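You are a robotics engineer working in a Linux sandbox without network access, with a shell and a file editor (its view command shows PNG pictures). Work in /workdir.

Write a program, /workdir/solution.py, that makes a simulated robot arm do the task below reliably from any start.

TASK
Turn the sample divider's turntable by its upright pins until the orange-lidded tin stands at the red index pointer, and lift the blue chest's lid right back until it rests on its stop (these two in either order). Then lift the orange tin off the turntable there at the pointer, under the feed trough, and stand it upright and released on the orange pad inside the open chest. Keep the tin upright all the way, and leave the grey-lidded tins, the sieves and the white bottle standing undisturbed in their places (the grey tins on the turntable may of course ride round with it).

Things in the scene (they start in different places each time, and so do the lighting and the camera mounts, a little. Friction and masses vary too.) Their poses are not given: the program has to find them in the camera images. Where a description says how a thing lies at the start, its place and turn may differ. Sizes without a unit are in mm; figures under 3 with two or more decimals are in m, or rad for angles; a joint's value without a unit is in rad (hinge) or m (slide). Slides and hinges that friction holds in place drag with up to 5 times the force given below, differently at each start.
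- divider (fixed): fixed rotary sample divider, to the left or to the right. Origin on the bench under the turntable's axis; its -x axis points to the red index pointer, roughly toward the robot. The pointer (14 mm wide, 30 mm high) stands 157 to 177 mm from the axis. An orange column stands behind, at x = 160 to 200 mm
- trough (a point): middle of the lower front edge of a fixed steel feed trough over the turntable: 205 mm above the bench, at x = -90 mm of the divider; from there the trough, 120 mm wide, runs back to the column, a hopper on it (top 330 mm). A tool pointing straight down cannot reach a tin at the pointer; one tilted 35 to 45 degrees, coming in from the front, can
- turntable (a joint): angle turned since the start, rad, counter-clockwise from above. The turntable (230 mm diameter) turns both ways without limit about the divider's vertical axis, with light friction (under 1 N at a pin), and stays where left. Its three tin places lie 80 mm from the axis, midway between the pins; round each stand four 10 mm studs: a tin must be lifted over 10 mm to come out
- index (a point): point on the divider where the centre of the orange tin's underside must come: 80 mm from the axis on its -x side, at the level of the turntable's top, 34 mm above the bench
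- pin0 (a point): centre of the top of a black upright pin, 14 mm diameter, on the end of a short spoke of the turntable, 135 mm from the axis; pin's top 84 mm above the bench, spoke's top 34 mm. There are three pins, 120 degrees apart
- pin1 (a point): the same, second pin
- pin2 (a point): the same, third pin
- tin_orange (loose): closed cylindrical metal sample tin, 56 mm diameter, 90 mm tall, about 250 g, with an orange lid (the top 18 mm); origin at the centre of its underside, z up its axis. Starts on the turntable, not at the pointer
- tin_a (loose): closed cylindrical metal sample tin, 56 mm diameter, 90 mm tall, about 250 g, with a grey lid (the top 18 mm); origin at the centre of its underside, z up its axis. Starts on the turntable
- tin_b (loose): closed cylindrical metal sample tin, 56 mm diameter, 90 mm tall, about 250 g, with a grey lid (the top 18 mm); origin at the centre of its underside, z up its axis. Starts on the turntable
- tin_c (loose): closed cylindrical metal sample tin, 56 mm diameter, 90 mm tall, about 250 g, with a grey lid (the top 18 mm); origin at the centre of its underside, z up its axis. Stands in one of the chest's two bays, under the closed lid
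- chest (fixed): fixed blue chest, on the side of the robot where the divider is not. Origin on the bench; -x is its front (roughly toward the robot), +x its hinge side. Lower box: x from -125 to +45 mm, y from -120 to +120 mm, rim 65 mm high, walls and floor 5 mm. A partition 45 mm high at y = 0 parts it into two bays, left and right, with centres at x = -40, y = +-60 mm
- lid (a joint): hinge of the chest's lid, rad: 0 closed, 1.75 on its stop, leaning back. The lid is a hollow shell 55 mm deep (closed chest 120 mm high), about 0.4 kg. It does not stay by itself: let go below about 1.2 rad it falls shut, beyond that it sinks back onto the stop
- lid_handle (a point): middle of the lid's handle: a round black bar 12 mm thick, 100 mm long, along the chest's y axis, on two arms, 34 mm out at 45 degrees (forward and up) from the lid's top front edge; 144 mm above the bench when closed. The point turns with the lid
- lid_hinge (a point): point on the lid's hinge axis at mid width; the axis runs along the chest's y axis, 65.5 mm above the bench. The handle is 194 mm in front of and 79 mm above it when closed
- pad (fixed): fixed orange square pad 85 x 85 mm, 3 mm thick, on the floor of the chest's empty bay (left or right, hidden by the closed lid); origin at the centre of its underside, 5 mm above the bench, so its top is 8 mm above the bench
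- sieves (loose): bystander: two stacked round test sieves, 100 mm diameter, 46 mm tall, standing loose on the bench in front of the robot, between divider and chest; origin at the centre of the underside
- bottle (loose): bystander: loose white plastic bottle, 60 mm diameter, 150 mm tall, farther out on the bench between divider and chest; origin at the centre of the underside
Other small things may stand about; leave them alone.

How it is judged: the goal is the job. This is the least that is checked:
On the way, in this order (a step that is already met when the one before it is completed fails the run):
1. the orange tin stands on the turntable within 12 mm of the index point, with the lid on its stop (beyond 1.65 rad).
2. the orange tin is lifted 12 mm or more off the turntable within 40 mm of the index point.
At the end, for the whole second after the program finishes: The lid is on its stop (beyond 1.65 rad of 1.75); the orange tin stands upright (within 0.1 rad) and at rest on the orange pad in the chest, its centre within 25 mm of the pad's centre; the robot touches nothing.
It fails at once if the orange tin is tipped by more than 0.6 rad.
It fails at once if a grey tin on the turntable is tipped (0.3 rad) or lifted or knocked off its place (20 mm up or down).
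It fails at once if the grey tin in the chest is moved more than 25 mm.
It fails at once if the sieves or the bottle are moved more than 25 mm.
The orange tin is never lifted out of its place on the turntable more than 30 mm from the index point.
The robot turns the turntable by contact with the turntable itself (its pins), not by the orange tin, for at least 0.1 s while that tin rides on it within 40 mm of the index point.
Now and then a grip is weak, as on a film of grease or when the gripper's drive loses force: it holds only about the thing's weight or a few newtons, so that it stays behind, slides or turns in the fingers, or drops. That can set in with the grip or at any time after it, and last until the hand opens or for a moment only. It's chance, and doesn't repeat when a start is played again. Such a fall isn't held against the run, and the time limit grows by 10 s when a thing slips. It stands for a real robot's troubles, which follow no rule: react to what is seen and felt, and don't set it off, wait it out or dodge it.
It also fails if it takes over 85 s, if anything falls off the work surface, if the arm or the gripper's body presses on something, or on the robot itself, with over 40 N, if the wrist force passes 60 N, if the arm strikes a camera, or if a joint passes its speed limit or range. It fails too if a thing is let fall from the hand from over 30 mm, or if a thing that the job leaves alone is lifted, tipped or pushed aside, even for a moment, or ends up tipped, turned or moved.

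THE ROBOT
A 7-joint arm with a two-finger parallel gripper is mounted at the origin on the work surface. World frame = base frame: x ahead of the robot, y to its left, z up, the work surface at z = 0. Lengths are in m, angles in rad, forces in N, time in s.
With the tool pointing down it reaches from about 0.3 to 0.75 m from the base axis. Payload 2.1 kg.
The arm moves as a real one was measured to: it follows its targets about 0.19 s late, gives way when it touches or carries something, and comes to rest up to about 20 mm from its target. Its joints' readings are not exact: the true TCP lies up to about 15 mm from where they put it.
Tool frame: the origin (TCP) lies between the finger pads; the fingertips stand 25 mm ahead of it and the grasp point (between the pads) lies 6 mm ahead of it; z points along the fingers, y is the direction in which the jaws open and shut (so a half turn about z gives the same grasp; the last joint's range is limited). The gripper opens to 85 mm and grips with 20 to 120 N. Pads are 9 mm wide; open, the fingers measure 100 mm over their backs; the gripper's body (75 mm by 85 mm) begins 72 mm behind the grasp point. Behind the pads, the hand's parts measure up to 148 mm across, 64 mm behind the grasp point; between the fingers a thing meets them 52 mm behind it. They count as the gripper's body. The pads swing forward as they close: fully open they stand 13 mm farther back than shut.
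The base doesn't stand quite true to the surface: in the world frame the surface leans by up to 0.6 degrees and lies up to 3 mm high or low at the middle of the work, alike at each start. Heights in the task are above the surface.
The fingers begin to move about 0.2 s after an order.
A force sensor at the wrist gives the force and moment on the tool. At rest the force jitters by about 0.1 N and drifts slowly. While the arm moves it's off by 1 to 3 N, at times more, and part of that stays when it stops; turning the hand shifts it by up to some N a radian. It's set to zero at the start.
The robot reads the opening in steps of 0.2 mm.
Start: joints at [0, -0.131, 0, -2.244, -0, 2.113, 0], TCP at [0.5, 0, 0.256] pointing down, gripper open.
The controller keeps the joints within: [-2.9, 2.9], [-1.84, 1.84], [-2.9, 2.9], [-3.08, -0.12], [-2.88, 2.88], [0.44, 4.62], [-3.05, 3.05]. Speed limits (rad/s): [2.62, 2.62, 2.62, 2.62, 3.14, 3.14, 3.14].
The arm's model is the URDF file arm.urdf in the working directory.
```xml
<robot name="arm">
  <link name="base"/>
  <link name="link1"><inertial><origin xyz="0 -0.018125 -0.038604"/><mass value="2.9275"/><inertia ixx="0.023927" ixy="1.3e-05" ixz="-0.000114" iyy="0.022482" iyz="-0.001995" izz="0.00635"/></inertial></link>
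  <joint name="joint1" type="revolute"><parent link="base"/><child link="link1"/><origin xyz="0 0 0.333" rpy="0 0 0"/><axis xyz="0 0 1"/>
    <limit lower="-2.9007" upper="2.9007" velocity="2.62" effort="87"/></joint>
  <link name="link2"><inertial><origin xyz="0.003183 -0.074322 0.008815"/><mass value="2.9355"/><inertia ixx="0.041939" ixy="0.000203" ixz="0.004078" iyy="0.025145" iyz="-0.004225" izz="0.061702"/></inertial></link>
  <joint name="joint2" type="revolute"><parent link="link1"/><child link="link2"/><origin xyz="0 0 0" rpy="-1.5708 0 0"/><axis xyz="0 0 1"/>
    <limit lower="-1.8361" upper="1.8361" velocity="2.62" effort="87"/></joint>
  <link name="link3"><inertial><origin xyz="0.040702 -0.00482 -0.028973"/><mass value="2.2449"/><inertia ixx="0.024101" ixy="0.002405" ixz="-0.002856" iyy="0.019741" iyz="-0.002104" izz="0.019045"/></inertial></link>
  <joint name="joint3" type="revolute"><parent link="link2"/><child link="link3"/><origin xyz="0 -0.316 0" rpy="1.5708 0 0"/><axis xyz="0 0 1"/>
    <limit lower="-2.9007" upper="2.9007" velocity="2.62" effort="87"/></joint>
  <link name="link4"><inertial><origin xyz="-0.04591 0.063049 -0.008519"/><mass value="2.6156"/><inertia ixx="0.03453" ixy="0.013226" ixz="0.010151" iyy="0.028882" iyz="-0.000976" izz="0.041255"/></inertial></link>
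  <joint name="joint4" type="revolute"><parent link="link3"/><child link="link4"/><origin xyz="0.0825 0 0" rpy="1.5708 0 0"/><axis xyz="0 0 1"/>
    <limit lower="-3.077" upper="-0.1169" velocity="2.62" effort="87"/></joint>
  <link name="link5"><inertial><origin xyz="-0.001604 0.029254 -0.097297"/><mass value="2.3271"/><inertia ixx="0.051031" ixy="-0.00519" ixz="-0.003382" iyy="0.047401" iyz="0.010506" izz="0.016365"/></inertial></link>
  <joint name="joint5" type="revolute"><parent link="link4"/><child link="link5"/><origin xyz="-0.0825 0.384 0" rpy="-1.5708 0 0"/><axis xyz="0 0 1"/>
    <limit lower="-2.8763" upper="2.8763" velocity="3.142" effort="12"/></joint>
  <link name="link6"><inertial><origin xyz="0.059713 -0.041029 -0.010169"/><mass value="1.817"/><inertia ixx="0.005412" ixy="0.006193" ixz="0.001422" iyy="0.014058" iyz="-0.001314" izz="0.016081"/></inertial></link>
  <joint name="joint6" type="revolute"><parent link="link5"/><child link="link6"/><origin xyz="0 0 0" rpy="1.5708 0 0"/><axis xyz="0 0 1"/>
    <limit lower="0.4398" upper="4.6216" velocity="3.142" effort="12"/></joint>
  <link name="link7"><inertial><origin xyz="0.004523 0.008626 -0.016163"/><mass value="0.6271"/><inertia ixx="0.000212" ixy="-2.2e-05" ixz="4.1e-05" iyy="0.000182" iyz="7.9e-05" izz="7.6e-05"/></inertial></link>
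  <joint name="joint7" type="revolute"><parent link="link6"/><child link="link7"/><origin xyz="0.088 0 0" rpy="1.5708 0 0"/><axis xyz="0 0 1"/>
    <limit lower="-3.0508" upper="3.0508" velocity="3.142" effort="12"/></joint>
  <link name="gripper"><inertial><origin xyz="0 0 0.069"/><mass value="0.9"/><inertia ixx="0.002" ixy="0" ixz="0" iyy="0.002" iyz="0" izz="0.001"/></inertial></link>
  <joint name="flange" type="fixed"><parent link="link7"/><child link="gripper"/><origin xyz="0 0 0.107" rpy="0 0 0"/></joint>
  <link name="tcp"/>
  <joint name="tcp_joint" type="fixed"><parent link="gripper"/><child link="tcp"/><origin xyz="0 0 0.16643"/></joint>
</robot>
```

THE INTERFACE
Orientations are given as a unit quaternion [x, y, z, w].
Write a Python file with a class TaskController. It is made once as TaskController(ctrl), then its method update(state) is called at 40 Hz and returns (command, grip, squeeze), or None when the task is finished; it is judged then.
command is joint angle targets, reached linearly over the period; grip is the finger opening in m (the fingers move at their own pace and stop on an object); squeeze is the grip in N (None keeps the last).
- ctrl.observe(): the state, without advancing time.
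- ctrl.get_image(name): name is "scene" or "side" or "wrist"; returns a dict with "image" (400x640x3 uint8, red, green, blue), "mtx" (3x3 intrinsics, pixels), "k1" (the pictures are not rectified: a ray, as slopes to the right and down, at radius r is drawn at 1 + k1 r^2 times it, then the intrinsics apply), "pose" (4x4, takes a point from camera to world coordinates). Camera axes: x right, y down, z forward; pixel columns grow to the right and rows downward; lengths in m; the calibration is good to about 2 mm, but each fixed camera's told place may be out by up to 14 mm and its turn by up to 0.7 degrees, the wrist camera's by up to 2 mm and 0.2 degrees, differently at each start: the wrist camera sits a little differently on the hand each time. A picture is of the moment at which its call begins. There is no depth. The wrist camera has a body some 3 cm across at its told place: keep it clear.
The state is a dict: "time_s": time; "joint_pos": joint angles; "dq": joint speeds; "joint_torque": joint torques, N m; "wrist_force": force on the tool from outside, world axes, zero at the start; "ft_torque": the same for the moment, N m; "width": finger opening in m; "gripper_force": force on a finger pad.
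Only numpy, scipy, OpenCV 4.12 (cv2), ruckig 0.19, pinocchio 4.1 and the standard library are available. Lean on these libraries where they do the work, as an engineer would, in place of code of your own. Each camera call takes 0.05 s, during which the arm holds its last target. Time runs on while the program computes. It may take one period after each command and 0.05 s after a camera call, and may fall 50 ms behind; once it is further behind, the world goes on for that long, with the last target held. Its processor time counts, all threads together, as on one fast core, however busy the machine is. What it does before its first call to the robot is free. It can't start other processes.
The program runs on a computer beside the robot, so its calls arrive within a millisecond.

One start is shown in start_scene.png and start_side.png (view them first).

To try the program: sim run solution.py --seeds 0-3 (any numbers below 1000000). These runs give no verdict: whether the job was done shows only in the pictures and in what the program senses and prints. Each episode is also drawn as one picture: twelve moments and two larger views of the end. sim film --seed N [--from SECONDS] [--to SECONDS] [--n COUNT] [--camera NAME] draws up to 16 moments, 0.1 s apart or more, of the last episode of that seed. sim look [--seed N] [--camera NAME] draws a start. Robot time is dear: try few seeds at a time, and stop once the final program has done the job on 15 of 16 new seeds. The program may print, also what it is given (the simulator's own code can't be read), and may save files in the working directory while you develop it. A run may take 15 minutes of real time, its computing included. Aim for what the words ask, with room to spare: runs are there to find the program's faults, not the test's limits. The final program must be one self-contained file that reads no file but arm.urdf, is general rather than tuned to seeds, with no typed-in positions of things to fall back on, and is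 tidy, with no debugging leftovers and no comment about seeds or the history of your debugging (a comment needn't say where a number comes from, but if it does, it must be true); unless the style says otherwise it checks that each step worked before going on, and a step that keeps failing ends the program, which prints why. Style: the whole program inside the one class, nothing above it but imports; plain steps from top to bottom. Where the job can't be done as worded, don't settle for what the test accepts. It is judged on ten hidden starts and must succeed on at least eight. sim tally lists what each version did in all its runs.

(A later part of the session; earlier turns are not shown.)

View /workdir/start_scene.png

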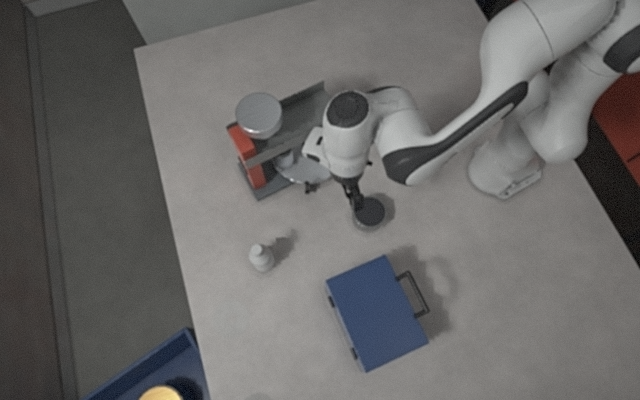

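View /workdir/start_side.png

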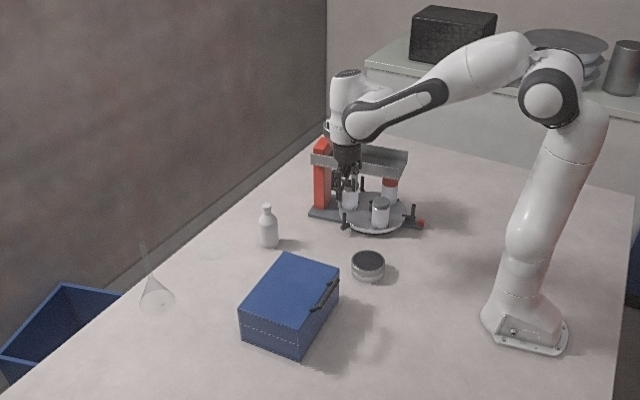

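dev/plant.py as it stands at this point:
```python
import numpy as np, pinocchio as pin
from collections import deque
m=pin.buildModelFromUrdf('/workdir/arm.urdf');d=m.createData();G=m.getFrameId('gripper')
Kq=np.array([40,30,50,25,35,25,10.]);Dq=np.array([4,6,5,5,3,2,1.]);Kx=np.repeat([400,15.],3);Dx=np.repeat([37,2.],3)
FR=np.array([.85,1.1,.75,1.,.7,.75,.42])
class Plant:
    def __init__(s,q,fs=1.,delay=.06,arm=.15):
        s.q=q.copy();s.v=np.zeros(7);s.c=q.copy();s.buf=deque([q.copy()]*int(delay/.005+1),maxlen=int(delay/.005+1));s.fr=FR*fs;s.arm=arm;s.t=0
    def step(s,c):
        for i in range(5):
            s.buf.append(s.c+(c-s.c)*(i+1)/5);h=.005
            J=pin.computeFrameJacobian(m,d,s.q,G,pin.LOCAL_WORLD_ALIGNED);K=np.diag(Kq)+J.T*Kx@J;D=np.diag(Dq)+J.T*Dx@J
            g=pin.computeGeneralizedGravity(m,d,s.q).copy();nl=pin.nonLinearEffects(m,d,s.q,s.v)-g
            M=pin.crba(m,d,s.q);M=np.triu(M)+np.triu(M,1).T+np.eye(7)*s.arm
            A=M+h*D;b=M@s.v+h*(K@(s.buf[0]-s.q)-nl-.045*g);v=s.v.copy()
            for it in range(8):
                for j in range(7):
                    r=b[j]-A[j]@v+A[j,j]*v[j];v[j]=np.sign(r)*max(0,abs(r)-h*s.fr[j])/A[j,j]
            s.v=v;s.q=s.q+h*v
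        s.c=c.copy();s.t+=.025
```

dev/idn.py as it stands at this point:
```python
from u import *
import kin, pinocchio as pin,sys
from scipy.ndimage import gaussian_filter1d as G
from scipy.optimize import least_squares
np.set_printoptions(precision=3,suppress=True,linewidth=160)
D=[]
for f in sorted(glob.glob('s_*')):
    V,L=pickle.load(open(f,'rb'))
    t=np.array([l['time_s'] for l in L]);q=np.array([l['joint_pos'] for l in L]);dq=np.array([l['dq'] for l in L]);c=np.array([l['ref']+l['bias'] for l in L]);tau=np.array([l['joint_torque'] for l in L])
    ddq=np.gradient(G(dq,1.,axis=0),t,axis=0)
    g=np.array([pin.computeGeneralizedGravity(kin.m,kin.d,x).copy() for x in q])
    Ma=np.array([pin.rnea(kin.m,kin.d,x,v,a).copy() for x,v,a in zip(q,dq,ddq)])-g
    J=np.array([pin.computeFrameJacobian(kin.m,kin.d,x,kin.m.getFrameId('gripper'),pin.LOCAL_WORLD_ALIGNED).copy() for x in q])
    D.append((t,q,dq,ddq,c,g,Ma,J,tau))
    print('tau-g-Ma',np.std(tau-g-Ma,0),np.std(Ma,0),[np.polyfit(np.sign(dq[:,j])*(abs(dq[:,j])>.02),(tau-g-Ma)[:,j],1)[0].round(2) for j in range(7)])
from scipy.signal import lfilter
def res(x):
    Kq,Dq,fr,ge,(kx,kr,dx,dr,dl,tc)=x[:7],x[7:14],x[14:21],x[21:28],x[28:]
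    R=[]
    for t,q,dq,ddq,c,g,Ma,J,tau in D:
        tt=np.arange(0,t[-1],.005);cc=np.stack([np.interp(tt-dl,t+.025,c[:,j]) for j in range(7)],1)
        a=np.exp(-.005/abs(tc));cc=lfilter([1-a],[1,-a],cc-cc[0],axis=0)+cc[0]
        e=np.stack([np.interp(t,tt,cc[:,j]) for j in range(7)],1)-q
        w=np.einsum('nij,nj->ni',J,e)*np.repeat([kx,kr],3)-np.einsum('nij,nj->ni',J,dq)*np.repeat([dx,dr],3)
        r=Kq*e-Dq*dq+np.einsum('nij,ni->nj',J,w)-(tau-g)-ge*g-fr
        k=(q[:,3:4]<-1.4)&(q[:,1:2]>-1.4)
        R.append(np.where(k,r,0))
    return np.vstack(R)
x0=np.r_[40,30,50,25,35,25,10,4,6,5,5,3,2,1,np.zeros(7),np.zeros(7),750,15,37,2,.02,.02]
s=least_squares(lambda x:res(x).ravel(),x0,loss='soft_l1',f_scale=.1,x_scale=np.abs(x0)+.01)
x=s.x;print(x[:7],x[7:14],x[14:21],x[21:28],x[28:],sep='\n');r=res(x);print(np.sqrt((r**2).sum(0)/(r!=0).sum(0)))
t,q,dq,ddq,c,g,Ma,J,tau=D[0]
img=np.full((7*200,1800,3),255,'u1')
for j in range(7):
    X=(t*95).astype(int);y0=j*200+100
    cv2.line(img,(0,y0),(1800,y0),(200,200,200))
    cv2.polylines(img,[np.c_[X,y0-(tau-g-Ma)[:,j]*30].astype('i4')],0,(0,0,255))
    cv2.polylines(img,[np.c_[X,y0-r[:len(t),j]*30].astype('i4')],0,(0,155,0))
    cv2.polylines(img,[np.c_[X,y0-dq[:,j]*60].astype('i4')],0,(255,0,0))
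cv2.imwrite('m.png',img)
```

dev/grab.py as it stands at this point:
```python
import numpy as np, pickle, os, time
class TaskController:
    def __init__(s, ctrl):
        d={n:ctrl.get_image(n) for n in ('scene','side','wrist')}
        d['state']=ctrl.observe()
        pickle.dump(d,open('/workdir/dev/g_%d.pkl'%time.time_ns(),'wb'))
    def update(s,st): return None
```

```bash
cd /workdir; cat > solution.py <<'E'
from collections import deque

import cv2
import numpy as np
import pinocchio as pin
import ruckig
from scipy.interpolate import CubicSpline, PchipInterpolator


class TaskController:
    """Opens the chest, turns the orange tin to the pointer and stands it on the pad in the chest.

    Each step is a generator that yields once per control period. Things are found by fitting the
    edges of simple solids to wrist pictures, and are measured again close to each action because
    the joint readings' error changes with the arm's posture.
    """

    DT = 0.025
    UP = np.array([0., 0., 1.])
    LOW = np.array([-2.9, -1.84, -2.9, -3.08, -2.88, 0.44, -3.05])
    HIGH = np.array([2.9, 1.84, 2.9, -0.12, 2.88, 4.62, 3.05])

    # The arm's own servo: springs and dampers at the joints and at the flange, and joint friction.
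    JOINT_SPRING = np.diag([40., 30, 50, 25, 35, 25, 10])
    JOINT_DAMPER = np.diag([4., 6, 5, 5, 3, 2, 1])
    FLANGE_SPRING = np.repeat([400., 15.], 3)
    FLANGE_DAMPER = np.repeat([37., 2.], 3)
    FRICTION = np.array([.85, 1.1, .75, 1., .7, .75, .42])

    OPEN = 0.085
    LID_STOP = 1.75
    PIN_SWEEP = 1.17        # the hand works a pin up to this angle either side of the pointer
    TIN_TILT = np.pi / 4    # the tool's tilt while it holds the tin
    TIN_HOLD = 0.056        # height of the grasp above the tin's underside
    GOOD_FIT = 0.4          # least share of a model's edges that a picture must show

    # Where the open hand's left and right halves show in the wrist picture, pixels.
    HAND_OUTLINE = (np.array([(0, 335), (50, 298), (105, 292), (150, 266), (205, 240), (228, 246),
                              (228, 285), (195, 325), (225, 336), (330, 336), (330, 400), (0, 400)]),
                    np.array([(300, 336), (412, 330), (382, 285), (382, 244), (405, 240), (455, 266),
                              (480, 295), (535, 300), (640, 385), (640, 400), (300, 400)]))

    def __init__(self, ctrl):
        cv2.setNumThreads(1)
        self.model = pin.buildModelFromUrdf("arm.urdf")
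        self.data = self.model.createData()
        self.tcp, self.flange = self.model.getFrameId("tcp"), self.model.getFrameId("gripper")
        self.ctrl = ctrl
        self.state = ctrl.observe()
        self.goal = np.array(self.state["joint_pos"])
        self.past_goals = deque([self.goal] * 5, maxlen=5)
        self.integral = np.zeros(7)
        self.yielding = False
        self.grip, self.squeeze = self.OPEN, 20.
        self.steps = self.job()

    def update(self, state):
        self.state = state
        try:
            next(self.steps)
        except StopIteration:
            return None
        except RuntimeError as problem:
            print(f"Stopped at {state['time_s']:.1f} s: {problem}")
            return None
        return self.servo(), self.grip, self.squeeze

    # ------------------------------------------------------------------ the job

    def job(self):
        yield from self.survey()
        yield from self.open_chest()
        yield from self.turn_tin_to_pointer()
        yield from self.move_tin_to_pad()
        print("Done: the orange tin stands on the pad in the open chest.")

    def survey(self):
        """Finds the chest and the divider from high above."""
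        for lean in (.15, .25, .05):
            yield from self.move(self.reach([.47, 0, .47], self.attitude(0, lean), self.goal))
            view = yield from self.look()
            self.chest = self.find_chest(view)
            if self.chest is not None:
                self.side = -np.sign(self.chest[1, 3])
                self.divider, self.table_angle = self.find_divider(view)
                if self.divider is not None:
                    return
        raise RuntimeError("the chest or the divider was not found")

    def open_chest(self):
        """Lifts the lid until it is seen on its stop, then finds the pad."""
        for attempt in range(5):
            above = self.apply(self.chest, [-.03, -.04 * self.side, .34])
            yield from self.move(self.reach_handle(above, .15), via=[self.raised(.33)])
            view = yield from self.look()
            guess = max(np.linspace(0, self.LID_STOP, 15),
                        key=lambda a: self.match(view, self.chest, self.chest_parts(a), 5))
            self.chest, angle, score = self.fit(view, self.chest_parts, self.chest, guess)
            if score < self.GOOD_FIT:
                raise RuntimeError("the chest is not recognised from close by")
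            if angle > 1.68:
                self.pad = self.find_pad(view)
                return
            if angle > 1.2:
                yield from self.wait(1.)
            elif attempt < 4:
                yield from self.lift_lid()
        raise RuntimeError("the lid does not stay on its stop")

    def lift_lid(self):
        arc = []
        for angle in np.linspace(0, self.LID_STOP, 20):
            handle = self.apply(self.chest @ self.frame(x=.045, z=.0655, pitch=angle), [-.194, 0, .079])
            arc.append(self.reach_handle(handle, .6 - .17 * angle, arc[-1] if arc else None))
        self.grip = .045
        yield from self.move(arc[0], via=[self.behind(arc[0], .06)], slow_end=True)
        if (yield from self.grasp(.012, 30.)):
            yield from self.follow(arc, speed=.14, until=lambda: self.state["width"] < .006)
            yield from self.wait(.3)
        yield from self.release(.036)
        yield from self.back_off(.05)
        self.grip = self.OPEN

    def turn_tin_to_pointer(self):
        """Strokes the pins round until the orange tin is seen at the pointer."""
        via = [self.raised(.32), self.apply(self.divider, [-.175, -.1 * self.side, .3])]
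        for attempt in range(7):
            yield from self.move(self.reach_divider_view(), via=via)
            view = yield from self.look()
            self.measure_divider(view)
            seen = self.pick_out_orange(view)
            if seen and abs(self.table_angle) < .06:
                return
            if attempt < 6:
                yield from self.stroke_pin()
                via = []
        raise RuntimeError("the orange tin does not come to the pointer")

    def stroke_pin(self):
        pins = self.wrap(self.table_angle + np.pi / 3 * np.array([-1, 1, 3]))
        strokes = [(a, np.clip(a + turn, -self.PIN_SWEEP, self.PIN_SWEEP))
                   for a in pins[abs(pins) < self.PIN_SWEEP] for turn in [-self.table_angle]]
        start, end = max(strokes, key=lambda s: abs(s[1] - s[0]) - .01 * abs(s[0]))
        arc = self.pin_path(start, end)
        self.grip = .05
        yield from self.move(arc[0], via=[self.behind(arc[0], .055)], slow_end=True)
        if (yield from self.grasp(.014, 20.)):
            yield from self.follow(arc, speed=.11, until=lambda: self.state["width"] < .007)
            yield from self.wait(.3)
            self.table_angle += end - start
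        yield from self.release(.045)
        yield from self.back_off(.055)
        self.grip = self.OPEN

    def move_tin_to_pad(self):
        heading = self.heading_for(self.divider, .3)
        index = self.apply(self.divider, [-.08, 0, .034])
        hold = self.reach_tin(index + self.TIN_HOLD * self.UP, heading)
        ready = self.reach_tin(self.behind(hold, .085), heading, hold)
        yield from self.move(ready, via=[self.apply(self.divider, [-.17, 0, .22])])
        view = yield from self.look()
        self.measure_divider(view)
        tin, _, score = self.fit(view, self.tin_parts, self.divider @ self.frame(yaw=self.table_angle)
                                 @ self.frame(x=-.08, z=.034), 0, (4, 3, 2), (.003, .003, .002, .003, .003, 1, 1))
        hold = self.reach_tin(tin[:3, 3] + self.TIN_HOLD * self.UP, heading, hold)
        yield from self.move(hold, level=True, speed=.12)
        if not (yield from self.grasp(.056, 70.)):
            raise RuntimeError("no tin")
        self.yielding = False
        point = self.hand(self.goal)[0]
        yield from self.move(self.reach_tin(point + .02 * self.UP, heading, self.goal), level=True, speed=.06)
        view = yield from self.look()
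        pad = self.apply(self.chest, self.pad)
        points = [point + .02 * self.UP, self.apply(self.divider, [-.14, 0, .16]),
                  self.apply(self.divider, [-.14, -.13 * self.side, .175]), pad + .175 * self.UP]
        end_heading = self.heading_for(self.chest, .4)
        path = [self.goal]
        for u, p in zip(np.linspace(0, 1, 40)[1:], self.curve(points, 40)[1:]):
            path.append(self.reach_tin(p, heading + u * (end_heading - heading), path[-1], steady=.5))
        yield from self.follow(path, speed=.18)
        view = yield from self.look()
        self.chest, angle, score = self.fit(view, self.chest_parts, self.chest, self.LID_STOP)
        pad = self.apply(self.chest, self.pad)
        yield from self.move(self.reach_tin(pad + (self.TIN_HOLD + .015) * self.UP, end_heading, self.goal, 1.),
                             level=True, speed=.12)
        yield from self.settle()
        before = self.state["wrist_force"][2]
        yield from self.move(self.reach_tin(pad + (self.TIN_HOLD - .015) * self.UP, end_heading, self.goal, 1.),
                             level=True, speed=.025, until=lambda: self.state["wrist_force"][2] - before > 3.5)
        yield from self.release(.072)
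        yield from self.back_off(.1)
        self.grip = self.OPEN
        view = yield from self.look()

    # ------------------------------------------------------------------ postures

    def reach_handle(self, point, tilt, guess=None):
        """Jaws across the lid's handle, the camera toward the middle of the bench."""
        attitude = self.attitude(self.yaw(self.chest), tilt, self.side * np.pi / 2)
        if guess is None:
            guess = np.array([self.bearing(point), 0, 0, -2.2, 0, 2.4, self.side * np.pi / 2])
        return self.reach(point, attitude, guess, across=self.chest[:3, 1])

    def reach_divider_view(self):
        """Looks in under the trough, the wrist turned as for the pins."""
        point = self.apply(self.divider, [-.175, 0, .165])
        guess = np.array([self.bearing(point), .1, 0, -2.5, -1.8 * self.side, 2.8, 2.1 * self.side])
        heading = self.bearing(point) - .45 * self.side
        return self.reach(point, self.attitude(heading, .75), guess, self.UP, -1.8 * self.side, 1.5, 1.)

    def pin_path(self, start, end):
        """Holds a pin from start to end, the hand leaning outward, clear of trough and tins."""
        guess = np.array([self.bearing(self.divider[:3, 3]), .2, 0, -2.6, -1.4 * self.side, 3., 1.4 * self.side])
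        path, lead_in = [], np.linspace(0, start, 4, endpoint=False)
        for angle in np.r_[lead_in, np.linspace(start, end, 14)]:
            point = self.apply(self.divider @ self.frame(yaw=angle), [-.135, 0, .070])
            skew = np.clip(self.yaw(self.divider) + .7 * angle - self.bearing(point), -1.7, 1.7)
            guess = self.reach(point, self.attitude(self.bearing(point) + skew, .5), guess, self.UP,
                               -1.4 * self.side - .4 * angle, 1.5, 1.)
            path.append(guess)
        return path[len(lead_in):]

    def reach_tin(self, point, heading, guess=None, steady=0.):
        """The tilt and the jaws' level are exact, so that a held tin stays upright; the heading gives."""
        if guess is None:
            guess = np.array([self.bearing(point), .3, 0, -2.7, .8 * self.side, 3.8, -.3 * self.side])
        return self.reach(point, self.attitude(heading, self.TIN_TILT), guess, self.UP,
                          .5 * self.side, .25, 1.4, level=True, steady=steady)

    def heading_for(self, thing, share):
        """A heading turned from the thing's own x axis toward the arm's direction to it."""
        return self.yaw(thing) + share * (self.bearing(thing[:3, 3]) - self.yaw(thing))

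    # ------------------------------------------------------------------ kinematics

    @staticmethod
    def frame(x=0., y=0., z=0., yaw=0., pitch=0., roll=0.):
        return pin.SE3(pin.rpy.rpyToMatrix(roll, pitch, yaw), np.array([x, y, z], float)).homogeneous

    @staticmethod
    def apply(frame, points):
        return np.asarray(points) @ frame[:3, :3].T + frame[:3, 3]

    @staticmethod
    def attitude(heading, tilt, spin=0.):
        """The tool pointing down, tilted toward the heading, and spun about its own axis."""
        return pin.rpy.rpyToMatrix(np.pi, -tilt, heading) @ pin.rpy.rpyToMatrix(0., 0., spin)

    @staticmethod
    def bearing(point):
        return np.arctan2(point[1], point[0])

    @staticmethod
    def yaw(frame):
        return np.arctan2(frame[1, 0], frame[0, 0])

    @staticmethod
    def wrap(angle):
        return (angle + np.pi) % (2 * np.pi) - np.pi

    def hand(self, q):
        """The grasp point and the tool's attitude."""
        pin.framesForwardKinematics(self.model, self.data, q)
        tool = self.data.oMf[self.tcp]
        return tool.translation + .006 * tool.rotation[:, 2], tool.rotation.copy()

    def behind(self, q, distance):
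        point, attitude = self.hand(q)
        return point - distance * attitude[:, 2]

    def raised(self, height):
        point = self.hand(self.goal)[0]
        return np.r_[point[:2], max(point[2], height)]

    def reach(self, point, attitude, guess, across=None, q5=0., q5_weight=1., heading_weight=2.,
              level=False, steady=0.):
        """Inverse kinematics by weighted least squares.

        Exact are the grasp point, the jaws being square to `across`, and with `level` the tilt.
        The rest of the attitude is traded against the posture (elbow up, joint 5 near `q5`, all
        near the guess by `steady`), since near the base the wrist is close to singular.
        """
        q = np.array(guess, float)
        turn_weight = np.array([2, 2, heading_weight]) * (q5_weight > 0)
        posture_weight = np.array([0, 0, 2, 0, 1, 0, 0]) * [1, 1, q5_weight > 0, 1, q5_weight, 1, 1]
        across = np.zeros(3) if across is None else across
        for _ in range(80):
            jacobian = pin.computeFrameJacobian(self.model, self.data, q, self.tcp, pin.LOCAL_WORLD_ALIGNED)
            tool = pin.updateFramePlacement(self.model, self.data, self.tcp)
            jaws, axis, turning = tool.rotation[:, 1], tool.rotation[:, 2], jacobian[3:]
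            miss = point - .006 * axis - tool.translation
            excess = np.clip(q, self.LOW + .18, self.HIGH - .18) - q
            terms = [(1000, jacobian[:3], miss),
                     (200, [pin.skew(jaws) @ across @ turning], [-jaws @ across]),
                     (200 * level, [pin.skew(axis) @ self.UP @ turning], [attitude[2, 2] - axis[2]]),
                     (turn_weight, turning, pin.log3(attitude @ tool.rotation.T)),
                     (posture_weight, np.eye(7), np.eye(7)[4] * q5 - q),
                     (8. * (excess != 0), np.eye(7), excess),
                     (steady, np.eye(7), guess - q),
                     (.5, np.eye(7), np.zeros(7))]
            rows = np.vstack([(w * np.transpose(a)).T for w, a, _ in terms])
            step = np.linalg.solve(rows.T @ rows, rows.T @ np.hstack([w * np.array(b) for w, _, b in terms]))
            q += step * .25 / max(.25, abs(step).max())
            if abs(step).max() < 3e-4:
                break
        if np.linalg.norm(miss) > .003 or np.any(q < self.LOW + .04) or np.any(q > self.HIGH - .04):
            raise RuntimeError(f"the point {np.round(point, 3)} is out of reach")
        return q

    @staticmethod
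    def curve(points, count):
        """Evenly spaced points on a smooth curve through the given ones."""
        points = np.array(points)
        lengths = np.r_[0, np.cumsum(np.linalg.norm(np.diff(points, axis=0), axis=1))]
        keep = np.r_[np.diff(lengths) > 1e-3, True]
        if keep.sum() < 2:
            return np.linspace(points[0], points[-1], count)
        return PchipInterpolator(lengths[keep], points[keep])(np.linspace(lengths[keep][0], lengths[-1], count))

    # ------------------------------------------------------------------ motion

    def servo(self):
        """Joint targets that make the soft, late arm follow self.goal, four periods behind it."""
        past = self.past_goals
        past.append(self.goal)
        speed = (past[-1] - past[-2]) / self.DT
        acceleration = np.clip((past[-1] - 2 * past[-2] + past[-3]) / self.DT ** 2, -6, 6)
        error = past[0] - self.state["joint_pos"]
        speed_error = (past[1] - past[0]) / self.DT - self.state["dq"]
        jacobian = pin.computeFrameJacobian(self.model, self.data, self.goal, self.flange, pin.LOCAL_WORLD_ALIGNED)
        spring = self.JOINT_SPRING + jacobian.T * self.FLANGE_SPRING @ jacobian
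        damper = self.JOINT_DAMPER + jacobian.T * self.FLANGE_DAMPER @ jacobian
        if not self.yielding:
            self.integral = np.clip(self.integral + 2.5 * self.DT * spring @ error, -5, 5)
        gravity = pin.computeGeneralizedGravity(self.model, self.data, self.goal).copy()
        torque = (pin.rnea(self.model, self.data, self.goal, speed, acceleration) - .96 * gravity + damper @ speed
                  + .75 * self.FRICTION * np.tanh(speed / .02 + error / .003) + self.integral)
        command = self.goal + .8 * error + .05 * speed_error + np.linalg.solve(spring, torque)
        return np.clip(command, self.LOW, self.HIGH)

    def wait(self, seconds):
        for _ in range(round(seconds / self.DT)):
            yield

    def settle(self):
        yield from self.wait(.15)
        for _ in range(24):
            miss = self.hand(self.goal)[0] - self.hand(self.state["joint_pos"])[0]
            if np.linalg.norm(miss) < .002 and abs(self.state["dq"]).max() < .02:
                return
            yield

    def follow(self, path, speed, until=None):
        """Runs through joint positions; returns True if `until` cut the run short."""
        path = np.array(path)
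        points = np.array([self.hand(q)[0] for q in path])
        times = np.maximum(np.linalg.norm(np.diff(points, axis=0), axis=1) / np.broadcast_to(speed, len(path))[1:],
                           abs(np.diff(path, axis=0)).max(1) / 1.5)
        times = np.r_[0, np.cumsum(times + 1e-4)]
        spline = CubicSpline(times, path, bc_type="natural")
        ask, progress = ruckig.InputParameter(1), ruckig.Trajectory(1)
        ask.current_position, ask.target_position = [0.], [times[-1]]
        ask.max_velocity, ask.max_acceleration, ask.max_jerk = [1.], [3.], [15.]
        ruckig.Ruckig(1).calculate(ask, progress)
        force = np.array(self.state["wrist_force"])
        for time in np.arange(self.DT, progress.duration + self.DT, self.DT):
            self.goal = spline(progress.at_time(min(time, progress.duration))[0][0])
            yield
            if until is not None and until():
                return True
            if np.linalg.norm(self.state["wrist_force"] - force) > 25:
                yield from self.give_way()
                raise RuntimeError("the hand ran into something")
        return False

    def give_way(self):
        """Stops pushing: the goal goes back to where the arm is."""
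        self.goal = np.array(self.state["joint_pos"])
        self.past_goals.extend([self.goal] * 5)
        yield

    def move(self, target, via=(), speed=.35, level=False, slow_end=False, until=None):
        """Takes the grasp point through `via` to the target posture, the joints blending evenly."""
        start, attitude = self.hand(self.goal)
        points = self.curve([start, *via, self.hand(target)[0]], 30 if len(via) else 12)
        shares, speeds = np.linspace(0, 1, len(points)), np.full(len(points), speed)
        blend = self.goal + shares[:, None] * (target - self.goal)
        if slow_end:
            final = self.reach(via[-1], attitude, target, q5_weight=0, steady=1.)
            corner = np.linalg.norm(points - via[-1], axis=1).argmin()
            blend = np.vstack([np.linspace(self.goal, final, corner + 1)[:-1],
                               np.linspace(final, target, len(points) - corner)])
            speeds = np.interp(np.arange(len(points)), [corner - 6, corner], [speed, .1])
        path = [self.reach(p, attitude, q, self.UP if level else None, q5_weight=0, level=level, steady=1.)
                for p, q in zip(points[1:-1], blend[1:-1])]
        return (yield from self.follow([self.goal, *path, target], speeds, until))

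    def back_off(self, distance):
        """Draws the hand back along its own axis."""
        attitude = self.hand(self.goal)[1]
        target = self.reach(self.behind(self.goal, distance), attitude, self.goal, q5=self.goal[4], steady=.5)
        yield from self.move(target, speed=.15)

    def fingers_at_rest(self):
        yield from self.wait(.3)
        widths = deque(maxlen=5)
        for _ in range(60):
            widths.append(self.state["width"])
            if len(widths) == 5 and np.ptp(widths) < 5e-4:
                return
            yield

    def grasp(self, thickness, squeeze):
        """Closes the fingers, the arm giving way; True if they stop on something that thick."""
        yield from self.settle()
        self.yielding = True
        self.grip, self.squeeze = 0., squeeze
        yield from self.fingers_at_rest()
        return abs(self.state["width"] - thickness) < .006

    def release(self, width):
        self.yielding = True
        yield from self.give_way()
        self.grip = width
        yield from self.fingers_at_rest()
        self.yielding = False

    # ------------------------------------------------------------------ shapes of the things
    # A part is (kind, frame at the centre of its base, (half length, half width, height)).
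    # A "screen" hides what is behind it, but its edges are not looked for.

    def divider_parts(self, angle):
        """The first five parts look the same at any angle, which is that of tin 0 from the pointer."""
        frame = self.frame
        parts = [("can", frame(z=.022), (.115, .115, .012)), ("can", frame(z=.034), (.015, .015, .03)),
                 ("box", frame(x=-.167), (.01, .007, .03)), ("box", frame(x=.18, z=.012), (.02, .035, .24)),
                 ("screen", frame(x=.035, z=.205), (.125, .062, .04))]
        for turn in angle + np.arange(3) * 2 * np.pi / 3:
            tin, spoke = frame(yaw=turn) @ frame(x=-.08, z=.034), frame(yaw=turn + np.pi / 3)
            parts += [(kind, tin @ place, size) for kind, place, size in self.tin_parts()]
            parts += [("can", spoke @ frame(x=-.135, z=.034), (.007, .007, .05)),
                      ("box", spoke @ frame(x=-.1225, z=.022), (.0225, .007, .012))]
        return parts

    def tin_parts(self, angle=0.):
        return [("can", np.eye(4), (.028, .028, .072)), ("can", self.frame(z=.072), (.028, .028, .018))]

    def chest_parts(self, angle):
        frame = self.frame
        lid = frame(x=.045, z=.0655, pitch=angle)
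        parts = [("box", lid @ frame(x=-.085), (.085, .12, .055)),
                 ("can", lid @ frame(x=-.194, y=.05, z=.079, roll=np.pi / 2), (.006, .006, .1))]
        if angle < .5:
            return parts + [("box", frame(x=-.04), (.085, .12, .065))]
        return (parts + [("box", frame(x=x), (.0025, .12, .065)) for x in (-.1225, .0425)]
                + [("box", frame(x=-.04, y=y), (.085, .0025, .065)) for y in (-.1175, .1175)]
                + [("box", frame(x=-.04), (.08, .0025, .045))])

    # ------------------------------------------------------------------ finding the things

    def find_chest(self, view):
        fits = []
        for blob in self.blobs(view, "blue"):
            spots = self.on_level(view, blob, .11)[:, :2]
            centre = (spots.min(0) + spots.max(0)) / 2
            if len(blob) < 1500 or np.linalg.norm(centre) > .85:
                continue
            guesses = [self.frame(*centre + (dx, dy), 0, yaw) @ self.frame(x=.04)
                       for dx in np.linspace(-.03, .03, 5) for dy in np.linspace(-.045, .045, 7)
                       for yaw in self.bearing(centre) / 2 + np.linspace(-.7, .7, 15)]
            parts = self.chest_parts(0)
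            edges = self.edges(view, guesses[len(guesses) // 2], parts)
            guesses.sort(key=lambda pose: -self.match(view, pose, parts, 4, edges))
            fits += [self.fit(view, lambda _: parts, pose, 0) for pose in guesses[:3]]
        pose, _, score = max(fits, key=lambda fit: fit[2], default=(None, 0, 0))
        return pose if score > self.GOOD_FIT else None

    def find_divider(self, view):
        """Tries each small red patch as the pointer, with the divider turned about it."""
        fits = []
        for blob in self.blobs(view, "red"):
            spots = self.on_level(view, blob, .022)[:, :2]
            pointer = spots.mean(0)
            if np.ptp(spots, axis=0).max() > .05 or pointer[1] * self.side < 0 or np.linalg.norm(pointer) > .7:
                continue
            poses = [self.frame(*pointer, 0, yaw) @ self.frame(x=.167)
                     for yaw in self.bearing(pointer) / 2 + np.linspace(-.8, .8, 65)]
            fixed = self.divider_parts(0)[:5]
            edges = self.edges(view, poses[32], fixed)
            scores = np.array([self.match(view, pose, fixed, 2, edges) for pose in poses])
            peaks = [k for k in np.argsort(-scores) if scores[k] == scores[max(0, k - 2):k + 3].max()]
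            fits += [self.fit(view, self.divider_parts, poses[k], self.best_table_angle(view, poses[k], 2))
                     for k in peaks[:3]]
        pose, angle, score = max(fits, key=lambda fit: fit[2], default=(None, 0, 0))
        return (pose if score > self.GOOD_FIT else None), angle

    def best_table_angle(self, view, pose, reach):
        scores = {}
        for middle in np.arange(-5, 5) * np.pi / 15:
            edges = self.edges(view, pose, self.divider_parts(middle))
            for angle in middle + np.arange(-2, 3) * np.pi / 75:
                scores[angle] = self.match(view, pose, self.divider_parts(angle), reach, edges)
        return max(scores, key=scores.get)

    def measure_divider(self, view):
        """Fits the divider afresh, first shifting the guess to where the pointer shows."""
        pointer = self.apply(self.divider, [-.171, 0, .02])
        shifts = [self.on_level(view, blob, pointer[2]).mean(0) - pointer for blob in self.blobs(view, "red")]
        poses = [self.divider] + [self.frame(*s) @ self.divider for s in shifts if np.linalg.norm(s) < .03]
        fits = [self.fit(view, self.divider_parts, pose, self.table_angle, (16, 10, 6, 4, 3)) for pose in poses]
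        pose, angle, score = max(fits, key=lambda fit: fit[2])
        again = self.fit(view, self.divider_parts, pose, self.best_table_angle(view, pose, 2), (6, 4, 3, 2))
        if again[2] > score + .03:
            pose, angle, score = again
        if score < self.GOOD_FIT:
            raise RuntimeError("the divider is not recognised from close by")
        self.divider, self.table_angle = pose, angle

    def pick_out_orange(self, view):
        """Makes the orange tin, or else the least seen one, tin 0; True if the orange one is in sight."""
        parts = self.divider_parts(self.table_angle)
        turn = np.linspace(0, 2 * np.pi, 24, endpoint=False)
        lid = np.vstack([np.c_[r * np.cos(turn) - .08, r * np.sin(turn), z + 0 * turn]
                         for r, z in ((.028, .112), (.028, .118), (.02, .124), (.01, .124))])
        angles, votes = self.wrap(self.table_angle + np.arange(3) * 2 * np.pi / 3), []
        for angle in angles:
            points = self.apply(self.divider @ self.frame(yaw=angle), lid)
            orange = self.is_red(view, points[self.visible(view, self.divider, parts, points)])
            votes.append((2 * orange.sum() - len(orange)) / (len(orange) + 5))
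        self.table_angle = angles[np.argmax(votes)]
        return max(votes) > .3

    def find_pad(self, view):
        """The middle of the pad's top, in the chest's frame."""
        patch = np.array([(x, y, 0) for x in np.linspace(-.03, .03, 7) for y in np.linspace(-.03, .03, 7)])
        bays = np.array([(-.04, -.06, .008), (-.04, .06, .008)])
        shares = [self.is_red(view, self.apply(self.chest, bay + patch)).mean() for bay in bays]
        if max(shares) < .25 or min(shares) > max(shares) / 2:
            raise RuntimeError("the pad was not found in the chest")
        return bays[np.argmax(shares)]

    # ------------------------------------------------------------------ pictures

    def look(self):
        """A wrist picture at rest, with its colour masks and the pixels that the hand leaves free."""
        yield from self.settle()
        view = self.ctrl.get_image("wrist")
        lab = cv2.cvtColor(view["image"].astype(np.float32) / 255, cv2.COLOR_RGB2Lab)
        view["shade"] = cv2.GaussianBlur(lab * np.float32([1, 1.5, 1.5]), (0, 0), .8)
        _, a, b = cv2.split(cv2.blur(lab, (3, 3)))
        view["blue"], view["red"] = b < -11, (a > 15) & (b > 5)
        view["free"] = np.pad(np.ones((394, 634), np.uint8), 3)
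        closing = self.OPEN - self.state["width"]
        for outline, inward in zip(self.HAND_OUTLINE, (1100, -1100)):
            for share in (0, .5, 1):
                cv2.fillPoly(view["free"], [(outline + share * closing * np.array([inward, -250])).astype(int)], 0)
        return view

    @staticmethod
    def project(view, points):
        local = (points - view["pose"][:3, 3]) @ view["pose"][:3, :3]
        slope = local[:, :2] / np.maximum(local[:, 2:], 1e-3)
        slope *= 1 + view["k1"] * np.minimum((slope ** 2).sum(1, keepdims=True), 3)
        return slope * np.diag(view["mtx"])[:2] + view["mtx"][:2, 2]

    @staticmethod
    def on_level(view, pixels, height):
        """Where the pixels' rays meet a level plane."""
        slope = cv2.undistortPoints(np.asarray(pixels, float).reshape(-1, 1, 2), view["mtx"],
                                    np.array([view["k1"], 0, 0, 0])).reshape(-1, 2)
        eye, ray = view["pose"][:3, 3], np.c_[slope, np.ones(len(slope))] @ view["pose"][:3, :3].T
        return eye + ray * (height - eye[2]) / np.minimum(ray[:, 2:], -1e-3)

    def sample(self, view, mask, points):
        columns, rows = np.clip(self.project(view, points), 0, (639, 399)).round().astype(int).T
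        return view[mask][rows, columns] > 0

    def is_red(self, view, points):
        return self.sample(view, "red", points)

    @staticmethod
    def blobs(view, colour):
        count, labels, stats, _ = cv2.connectedComponentsWithStats(view[colour] * view["free"])
        return [np.argwhere(labels == k)[:, ::-1] for k in range(1, count) if stats[k, cv2.CC_STAT_AREA] > 25]

    def visible(self, view, pose, parts, points):
        """Which points neither the hand nor a part hides."""
        seen = self.sample(view, "free", points)
        for kind, place, (a, b, h) in parts:
            into = np.linalg.inv(pose @ place)
            start = self.apply(into, points)
            ray = self.apply(into, view["pose"][:3, 3]) - start + 1e-9
            low, high = (np.array([-a, -b, 0]) + 5e-4 - start) / ray, (np.array([a, b, h]) - 5e-4 - start) / ray
            enter, leave = np.minimum(low, high).max(1).clip(0), np.maximum(low, high).min(1).clip(None, 1)
            hit = enter < leave
            if kind == "can":
                nearest = np.clip(-(start * ray)[:, :2].sum(1) / (ray[:, :2] ** 2).sum(1), enter, leave)
                hit &= np.hypot(*(start + nearest[:, None] * ray)[:, :2].T) < a - 5e-4
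            seen &= ~hit
        return seen

    def edges(self, view, pose, parts):
        """Points on the visible edges and their directions, in their parts' frames, and those parts."""
        points, tangents, owners = [], [], []
        for k, (kind, place, (a, b, h)) in enumerate(parts):
            lines, rise = [], np.array([0, 0, h])
            if kind == "box":
                corners = np.array([(a, b, 0), (-a, b, 0), (-a, -b, 0), (a, -b, 0)])
                for c, d in zip(corners, np.roll(corners, 1, 0)):
                    lines += [(c, d), (c + rise, d + rise), (c, c + rise)]
            elif kind == "can":
                turn = np.linspace(0, 2 * np.pi, int(np.clip(a * 1000, 10, 60)), endpoint=False)
                ring = np.c_[np.cos(turn), np.sin(turn), 0 * turn]
                points += [a * ring, a * ring + rise]
                tangents += [ring[:, [1, 0, 2]] * (-1, 1, 0)] * 2
                eye = self.apply(np.linalg.inv(pose @ place), view["pose"][:3, 3])
                for t in self.bearing(eye) + np.array([-1, 1]) * np.arccos(min(1, a / np.hypot(*eye[:2]))):
                    foot = a * np.array([np.cos(t), np.sin(t), 0])
                    lines.append((foot, foot + rise))
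            for c, d in lines:
                length = np.linalg.norm(d - c)
                count = int(np.sqrt(length * 1500))
                points.append(c + (np.arange(count)[:, None] + .5) / count * (d - c))
                tangents.append(np.tile((d - c) / length, (count, 1)))
            owners += [k] * (sum(map(len, points)) - len(owners))
        points, tangents, owners = np.vstack(points), np.vstack(tangents), np.array(owners)
        seen = self.visible(view, pose, parts, self.placed(pose, parts, points, owners))
        return points[seen], tangents[seen], owners[seen]

    @staticmethod
    def placed(pose, parts, points, owners):
        frames = (pose @ np.array([place for _, place, _ in parts]))[owners]
        return np.einsum("nij,nj->ni", frames[:, :3, :3], points) + frames[:, :3, 3]

    def contrast(self, view, pose, parts, edges, reach):
        """The edge points' pixels, their normals, and the picture's gradient along each normal."""
        points, tangents, owners = edges
        pixels = self.project(view, self.placed(pose, parts, points, owners))
        along = self.project(view, self.placed(pose, parts, points + 1e-3 * tangents, owners)) - pixels
        along /= np.linalg.norm(along, axis=1, keepdims=True) + 1e-9
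        normals = along[:, ::-1] * (1, -1)
        grid = pixels[:, None] + np.arange(-reach - 2, reach + 3)[:, None] * normals[:, None]
        profile = sum(cv2.remap(view["shade"], np.float32(grid + s * along[:, None]), None, cv2.INTER_LINEAR,
                                borderMode=cv2.BORDER_REPLICATE) for s in (-1.5, 0, 1.5))
        return pixels, normals, np.linalg.norm(profile[:, 2:] - profile[:, :-2], axis=2) / 6

    def match(self, view, pose, parts, reach, edges=None):
        """From 0 to 1: how much of the model's edges the picture shows within `reach` pixels."""
        edges = edges or self.edges(view, pose, parts)
        if len(edges[0]) < 20:
            return 0.
        gradient = self.contrast(view, pose, parts, edges, reach)[2][:, 1:-1].max(1)
        return np.mean(gradient ** 2 / (gradient ** 2 + 4))

    def fit(self, view, model, pose, angle, reaches=(14, 9, 6, 4, 3), slack=(.03, .03, .01, .008, .008, .2, .2)):
        """Pulls a model's pose and joint angle onto the picture's edges; returns them and the match.

        `slack` is the expected error of the guess: three shifts, three turns and the joint angle.
        """
        def moved(x):
            return pose @ pin.SE3(pin.exp3(x[3:6]), x[:3]).homogeneous, model(angle + x[6])

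        slack, change = np.array(slack), np.zeros(7)
        for reach in reaches:
            now = moved(change)
            edges = points, _, owners = self.edges(view, *now)
            if len(points) < 20:
                break
            pixels, normals, gradient = self.contrast(view, *now, edges, reach)
            left, mid, right = gradient[:, :-2], gradient[:, 1:-1], gradient[:, 2:]
            steps = np.arange(-reach, reach + 1)
            merit = (mid >= np.maximum(left, right)) * mid / (mid + 3) * np.exp(-(steps / reach) ** 2)
            best = np.arange(len(mid)), merit.argmax(1)
            left, mid, right = left[best], mid[best], right[best]
            offsets = steps[best[1]] + np.clip((right - left) / (2 * abs(2 * mid - left - right) + 1e-6), -.5, .5)
            trust = (merit[best] > 0) * mid ** 2 / (mid ** 2 + 4)
            jacobian = np.stack([((self.project(view, self.placed(*moved(change + nudge), points, owners)) - pixels)
                                  * normals).sum(1) / 1e-4 for nudge in np.eye(7) * 1e-4], 1)
            scale, delta = .3 + reach / 6, np.zeros(7)
            for _ in range(8):
                weights = trust / (scale ** 2 + (offsets - jacobian @ delta) ** 2) / 9
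                delta = np.linalg.solve(jacobian.T * weights @ jacobian + np.diag(slack ** -2.),
                                        jacobian.T @ (weights * offsets) - change / slack ** 2)
            change += delta
        return moved(change)[0], angle + change[6], self.match(view, *moved(change), 0)
E
cat > dev/offline.py <<'E'
import sys,os,itertools,time
os.chdir('/workdir');sys.path[:0]=['/workdir','/workdir/dev']
import numpy as np, pinocchio as pin
from solution import TaskController as TC
from plant import Plant
np.set_printoptions(precision=2,suppress=True,linewidth=190)
q0=np.array([0,-.131,0,-2.244,0,2.113,0])
def boxd(L,lo,hi): return np.linalg.norm(np.maximum(0,np.maximum(np.array(lo)-L,L-np.array(hi))),axis=1).min()
def cyld(L,x,y,r,h): return np.hypot(np.maximum(0,np.hypot(L[:,0]-x,L[:,1]-y)-r),np.maximum(0,L[:,2]-h)).min()
a=np.linspace(0,6.28,14);HP=[]
for s,r in [(.075,.042),(.1,.042),(.13,.04),(.16,.04),(.19,.045),(.22,.045),(.28,.045)]: HP+=list(np.c_[r*np.cos(a),r*np.sin(a),-s+0*a])
for y in np.linspace(-.072,.072,9):
    for x in(-.016,.016): HP+=[(x,y,-.055),(x,y,-.075)]
HP+=[(-.069+i*.016,-.01+j*.016,-.152+k*.016) for i in(-1,1) for j in(-1,1) for k in(-1,1)]
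HP+=[(.09,y,z) for y in(-.04,.04) for z in(-.2,-.25)];HP=np.array(HP)
class M(TC):
    def look(s):
        yield from s.settle();return {}
    def find_chest(s,v): return s.C
    def find_divider(s,v): return s.D,s.A
    def match(s,v,p,parts,r,e=None): return -abs(np.arctan2(-parts[0][1][2,0],parts[0][1][0,0])-s.lid)
    def fit(s,v,m,p,a,*k,**kw): return p,a,1.
    def lift_lid(s): yield from super().lift_lid();s.lid=1.75
    def measure_divider(s,v): pass
    def pick_out_orange(s,v): s.table_angle=s.wrap(s.table_angle);return True
    def find_pad(s,v): return np.array([-.04,s.bay*.06,.008])
    def grasp(s,t,q): s.thick=t;r=yield from super().grasp(t,q);return r
    def tin_in_hand(s,*a,**k): return np.array([0,0,-s.TIN_HOLD]),0.
class Ctl:
    def observe(s): return dict(joint_pos=q0.copy(),dq=np.zeros(7),time_s=0,width=.085,wrist_force=np.zeros(3),gripper_force=0)
def run(seed,dyn=False,cls=M):
    r=np.random.default_rng(seed);sg=r.choice([-1,1]);ext=lambda a,b:a+(b-a)*r.beta(.6,.6)
    dy=ext(.14,.35);cy=max(ext(.17,.36),.42-dy)
    c=cls(Ctl());c.D=TC.frame(ext(.52,.62),sg*dy,0,ext(-.27,.27));c.C=TC.frame(ext(.5,.62),-sg*cy,0,ext(-.27,.27));c.lid=0;c.bay=r.choice([-1,1]);c.thick=0
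    c.A=r.choice([-1.05,1.05,3.14])+r.uniform(-.4,.4);st=Ctl().observe();P=Plant(q0);W={};t=0;Di,Ci=np.linalg.inv(c.D),np.linalg.inv(c.C);prev=q0;pv=np.zeros(7)
    def rec(k,v):
        if v<W.get(k,(9e9,))[0]: W[k]=(round(v,3),round(t,1),ph())
    def ph():
        g=c.steps;n=[]
        while g is not None and hasattr(g,'gi_code'): n.append(g.gi_code.co_name);g=g.gi_yieldfrom
        return '/'.join(n[1:4])
    import io,contextlib;buf=io.StringIO();t0=time.process_time()
    with contextlib.redirect_stdout(buf):
      while t<120:
        o=c.update(st)
        if o is None:break
        t+=.025
        if dyn: P.step(o[0]);q,v=P.q.copy(),P.v.copy()
        else: q=c.past_goals[1];v=(q-prev)/.025
        w=st['width'];w=max(c.thick if o[1]==0 else 0,w+np.clip(o[1]-w,-.003,.003))
        st=dict(joint_pos=q,dq=v,time_s=t,width=w,wrist_force=np.zeros(3),gripper_force=20*(o[1]==0));prev=q
        rec('-v',-abs(v).max());rec('-a',-abs(v-pv).max()/.025);pv=v
        if int(t*40+.5)%3: continue
        p,R=c.hand(q);H=p+HP@R.T;wr=np.array([c.data.oMi[5].translation,c.data.oMi[7].translation])
        F=p+np.array([(0,y*(w/2+k),z) for y in(-1,1) for k,z in((0,.019),(.008,.019),(.012,-.02))])@R.T
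        L=TC.apply(Di,H);LW=TC.apply(Di,wr)
        rec('trough',min(boxd(np.r_[L,TC.apply(Di,F)],[-.09,-.06,.205],[.2,.06,.25]),boxd(L,[.04,-.06,.2],[.2,.06,.33]),boxd(LW,[-.09,-.06,.205],[.2,.06,.33])-.07))
        if hasattr(c,'table_angle') and 'stroke_pin/follow' not in ph() and 'stroke_pin/wait' not in ph():
            rec('tins',min(cyld(np.r_[L,TC.apply(Di,F)] if 'turn' in ph() else L,-.08*np.cos(x),-.08*np.sin(x),.028,.124) for x in c.table_angle+np.arange(3)*2.094) if 'turn' in ph() else 1)
        L=TC.apply(Ci,H);rec('box',boxd(L,[-.125,-.12,0],[.045,.12,.065]));rec('greytin',cyld(L,-.04,-.06*c.bay,.028,.095))
        if c.lid: rec('lid',min(boxd(np.r_[L,TC.apply(Ci,F)],[.045,-.12,.06],[.16,.12,.245]),boxd(TC.apply(Ci,wr),[.045,-.12,.06],[.16,.12,.245])-.07))
        rec('self',np.hypot(wr[0,0],wr[0,1]));rec('lim',min((q-TC.LOW).min(),(TC.HIGH-q).min()));rec('-q3',-abs(q[2]))
        if c.thick==.056 and o[1]==0:
            rec('-tilt',-np.arccos(min(1,(R@TC.attitude(0,TC.TIN_TILT).T)[2,2])))
            if p[2]<.12 and np.linalg.norm(p-c.C[:3,3])<.15: rec('-off',-abs(TC.bearing(R[:,2])-TC.yaw(c.C)))
        if dyn: rec('-err',-np.linalg.norm(p-c.hand(c.past_goals[0])[0]))
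    return seed,t,buf.getvalue().strip(),W,np.r_[c.D[:2,3],TC.yaw(c.D),c.C[:2,3],TC.yaw(c.C),c.A,c.bay]
if __name__=='__main__':
    from multiprocessing import Pool
    dyn=len(sys.argv)>2
    R=Pool(4).starmap(run,[(i,dyn) for i in range(int(sys.argv[1]))])
    print('time',np.percentile([r[1] for r in R],[0,50,100]))
    for r in R:
        if not r[2].startswith('Done'): print(r[0],r[2],r[4])
    for k in R[0][3]:
        S=sorted([r for r in R if k in r[3]],key=lambda r:r[3][k][0])
        print(k,'median',S[len(S)//2][3][k][0])
        for r in S[:3]: print('    ',r[0],*r[3][k],r[4])
E
export OMP_NUM_THREADS=1; time python3 dev/offline.py 80
```

```text
time [34.82 37.7  47.  ]
-v median -1.612
     10 -2.427 31.6 move_tin_to_pad/move/follow [ 0.53  0.16  0.14  0.54 -0.26  0.25  2.85  1.  ]
     4 -2.424 23.9 move_tin_to_pad/move/follow [ 0.53  0.15  0.02  0.61 -0.27 -0.03  1.18  1.  ]
     56 -2.418 31.7 move_tin_to_pad/move/follow [ 0.54 -0.14 -0.11  0.62  0.29 -0.26  3.02  1.  ]
-a median -29.799
     67 -45.132 15.4 turn_tin_to_pointer/stroke_pin/move [ 0.58  0.16  0.22  0.61 -0.26 -0.27  3.51 -1.  ]
     75 -44.422 14.9 turn_tin_to_pointer/stroke_pin/move [ 0.62  0.16  0.15  0.55 -0.26  0.21  3.41 -1.  ]
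     36 -41.472 14.9 turn_tin_to_pointer/stroke_pin/move [ 0.61 -0.2  -0.16  0.54  0.26  0.23 -1.29 -1.  ]
trough median 0.018
     4 0.0 25.2 move_tin_to_pad/move/follow [ 0.53  0.15  0.02  0.61 -0.27 -0.03  1.18  1.  ]
     10 0.0 32.8 move_tin_to_pad/move/follow [ 0.53  0.16  0.14  0.54 -0.26  0.25  2.85  1.  ]
     24 0.0 25.0 move_tin_to_pad/move/follow [ 0.52 -0.22 -0.27  0.62  0.26 -0.03  1.16 -1.  ]
box median 0.008
     0 0.008 34.2 move_tin_to_pad/move/follow [ 0.58  0.34 -0.27  0.5  -0.17 -0.23 -1.21  1.  ]
     1 0.008 34.4 move_tin_to_pad/move/follow [ 0.56 -0.34 -0.27  0.58  0.22  0.18 -1.34  1.  ]
     2 0.008 42.3 move_tin_to_pad/move/follow [ 0.61  0.17 -0.24  0.57 -0.25 -0.19  3.08 -1.  ]
greytin median 0.023
     53 0.002 36.1 move_tin_to_pad/move/follow [ 0.6   0.3  -0.14  0.61 -0.36  0.26 -1.15 -1.  ]
     27 0.007 35.3 move_tin_to_pad/move/follow [ 0.55 -0.31 -0.23  0.6   0.36 -0.15  1.28  1.  ]
     37 0.008 43.0 move_tin_to_pad/move/follow [ 0.53 -0.35 -0.25  0.6   0.32 -0.24  2.97  1.  ]
self median 0.225
     65 0.174 42.7 move_tin_to_pad/look/settle [ 0.6  -0.27 -0.21  0.5   0.19 -0.27  3.04 -1.  ]
     68 0.176 44.1 move_tin_to_pad/look/settle [ 0.57 -0.34  0.12  0.5   0.25 -0.03  2.94 -1.  ]
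     46 0.178 43.3 move_tin_to_pad/look/settle [ 0.59  0.16 -0.1   0.5  -0.26  0.26  3.05  1.  ]
lim median 0.157
     18 0.097 35.3 move_tin_to_pad/look/settle [ 0.56  0.31  0.04  0.52 -0.17 -0.27 -0.95 -1.  ]
     68 0.099 44.1 move_tin_to_pad/look/settle [ 0.57 -0.34  0.12  0.5   0.25 -0.03  2.94 -1.  ]
     46 0.105 43.3 move_tin_to_pad/look/settle [ 0.59  0.16 -0.1   0.5  -0.26  0.26  3.05  1.  ]
-q3 median -0.25
     4 -0.391 13.5 turn_tin_to_pointer/move/follow [ 0.53  0.15  0.02  0.61 -0.27 -0.03  1.18  1.  ]
     79 -0.383 13.4 turn_tin_to_pointer/move/follow [ 0.53 -0.14  0.21  0.57  0.28  0.24  3.5   1.  ]
     14 -0.375 13.6 turn_tin_to_pointer/move/follow [ 0.52 -0.19  0.13  0.59  0.3  -0.09 -1.01  1.  ]
tins median 0.027
     12 0.006 21.1 turn_tin_to_pointer/move/follow [ 0.53  0.34 -0.25  0.62 -0.22  0.24  3.07 -1.  ]
     26 0.008 21.1 turn_tin_to_pointer/move/follow [ 0.53  0.33 -0.19  0.6  -0.25 -0.15  3.01 -1.  ]
     79 0.01 21.4 turn_tin_to_pointer/move/follow [ 0.53 -0.14  0.21  0.57  0.28  0.24  3.5   1.  ]
lid median 0.017
     65 -0.038 18.5 turn_tin_to_pointer/stroke_pin/back_off [ 0.6  -0.27 -0.21  0.5   0.19 -0.27  3.04 -1.  ]
     33 -0.006 17.7 turn_tin_to_pointer/stroke_pin/follow [ 0.6   0.18  0.15  0.52 -0.24  0.27  3.38 -1.  ]
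     75 0.013 17.9 turn_tin_to_pointer/stroke_pin/wait [ 0.62  0.16  0.15  0.55 -0.26  0.21  3.41 -1.  ]
-tilt median -0.0
     42 -0.002 33.1 move_tin_to_pad/follow [ 0.58 -0.34  0.13  0.52  0.35 -0.26 -0.84  1.  ]
     4 -0.001 29.6 move_tin_to_pad/follow [ 0.53  0.15  0.02  0.61 -0.27 -0.03  1.18  1.  ]
     10 -0.001 40.3 move_tin_to_pad/follow [ 0.53  0.16  0.14  0.54 -0.26  0.25  2.85  1.  ]
-off median -0.307
     65 -0.911 38.4 move_tin_to_pad/move/follow [ 0.6  -0.27 -0.21  0.5   0.19 -0.27  3.04 -1.  ]
     46 -0.855 39.1 move_tin_to_pad/move/follow [ 0.59  0.16 -0.1   0.5  -0.26  0.26  3.05  1.  ]
     53 -0.653 34.0 move_tin_to_pad/move/follow [ 0.6   0.3  -0.14  0.61 -0.36  0.26 -1.15 -1.  ]

real	0m11.864s
user	0m39.383s
sys	0m0.190s
```

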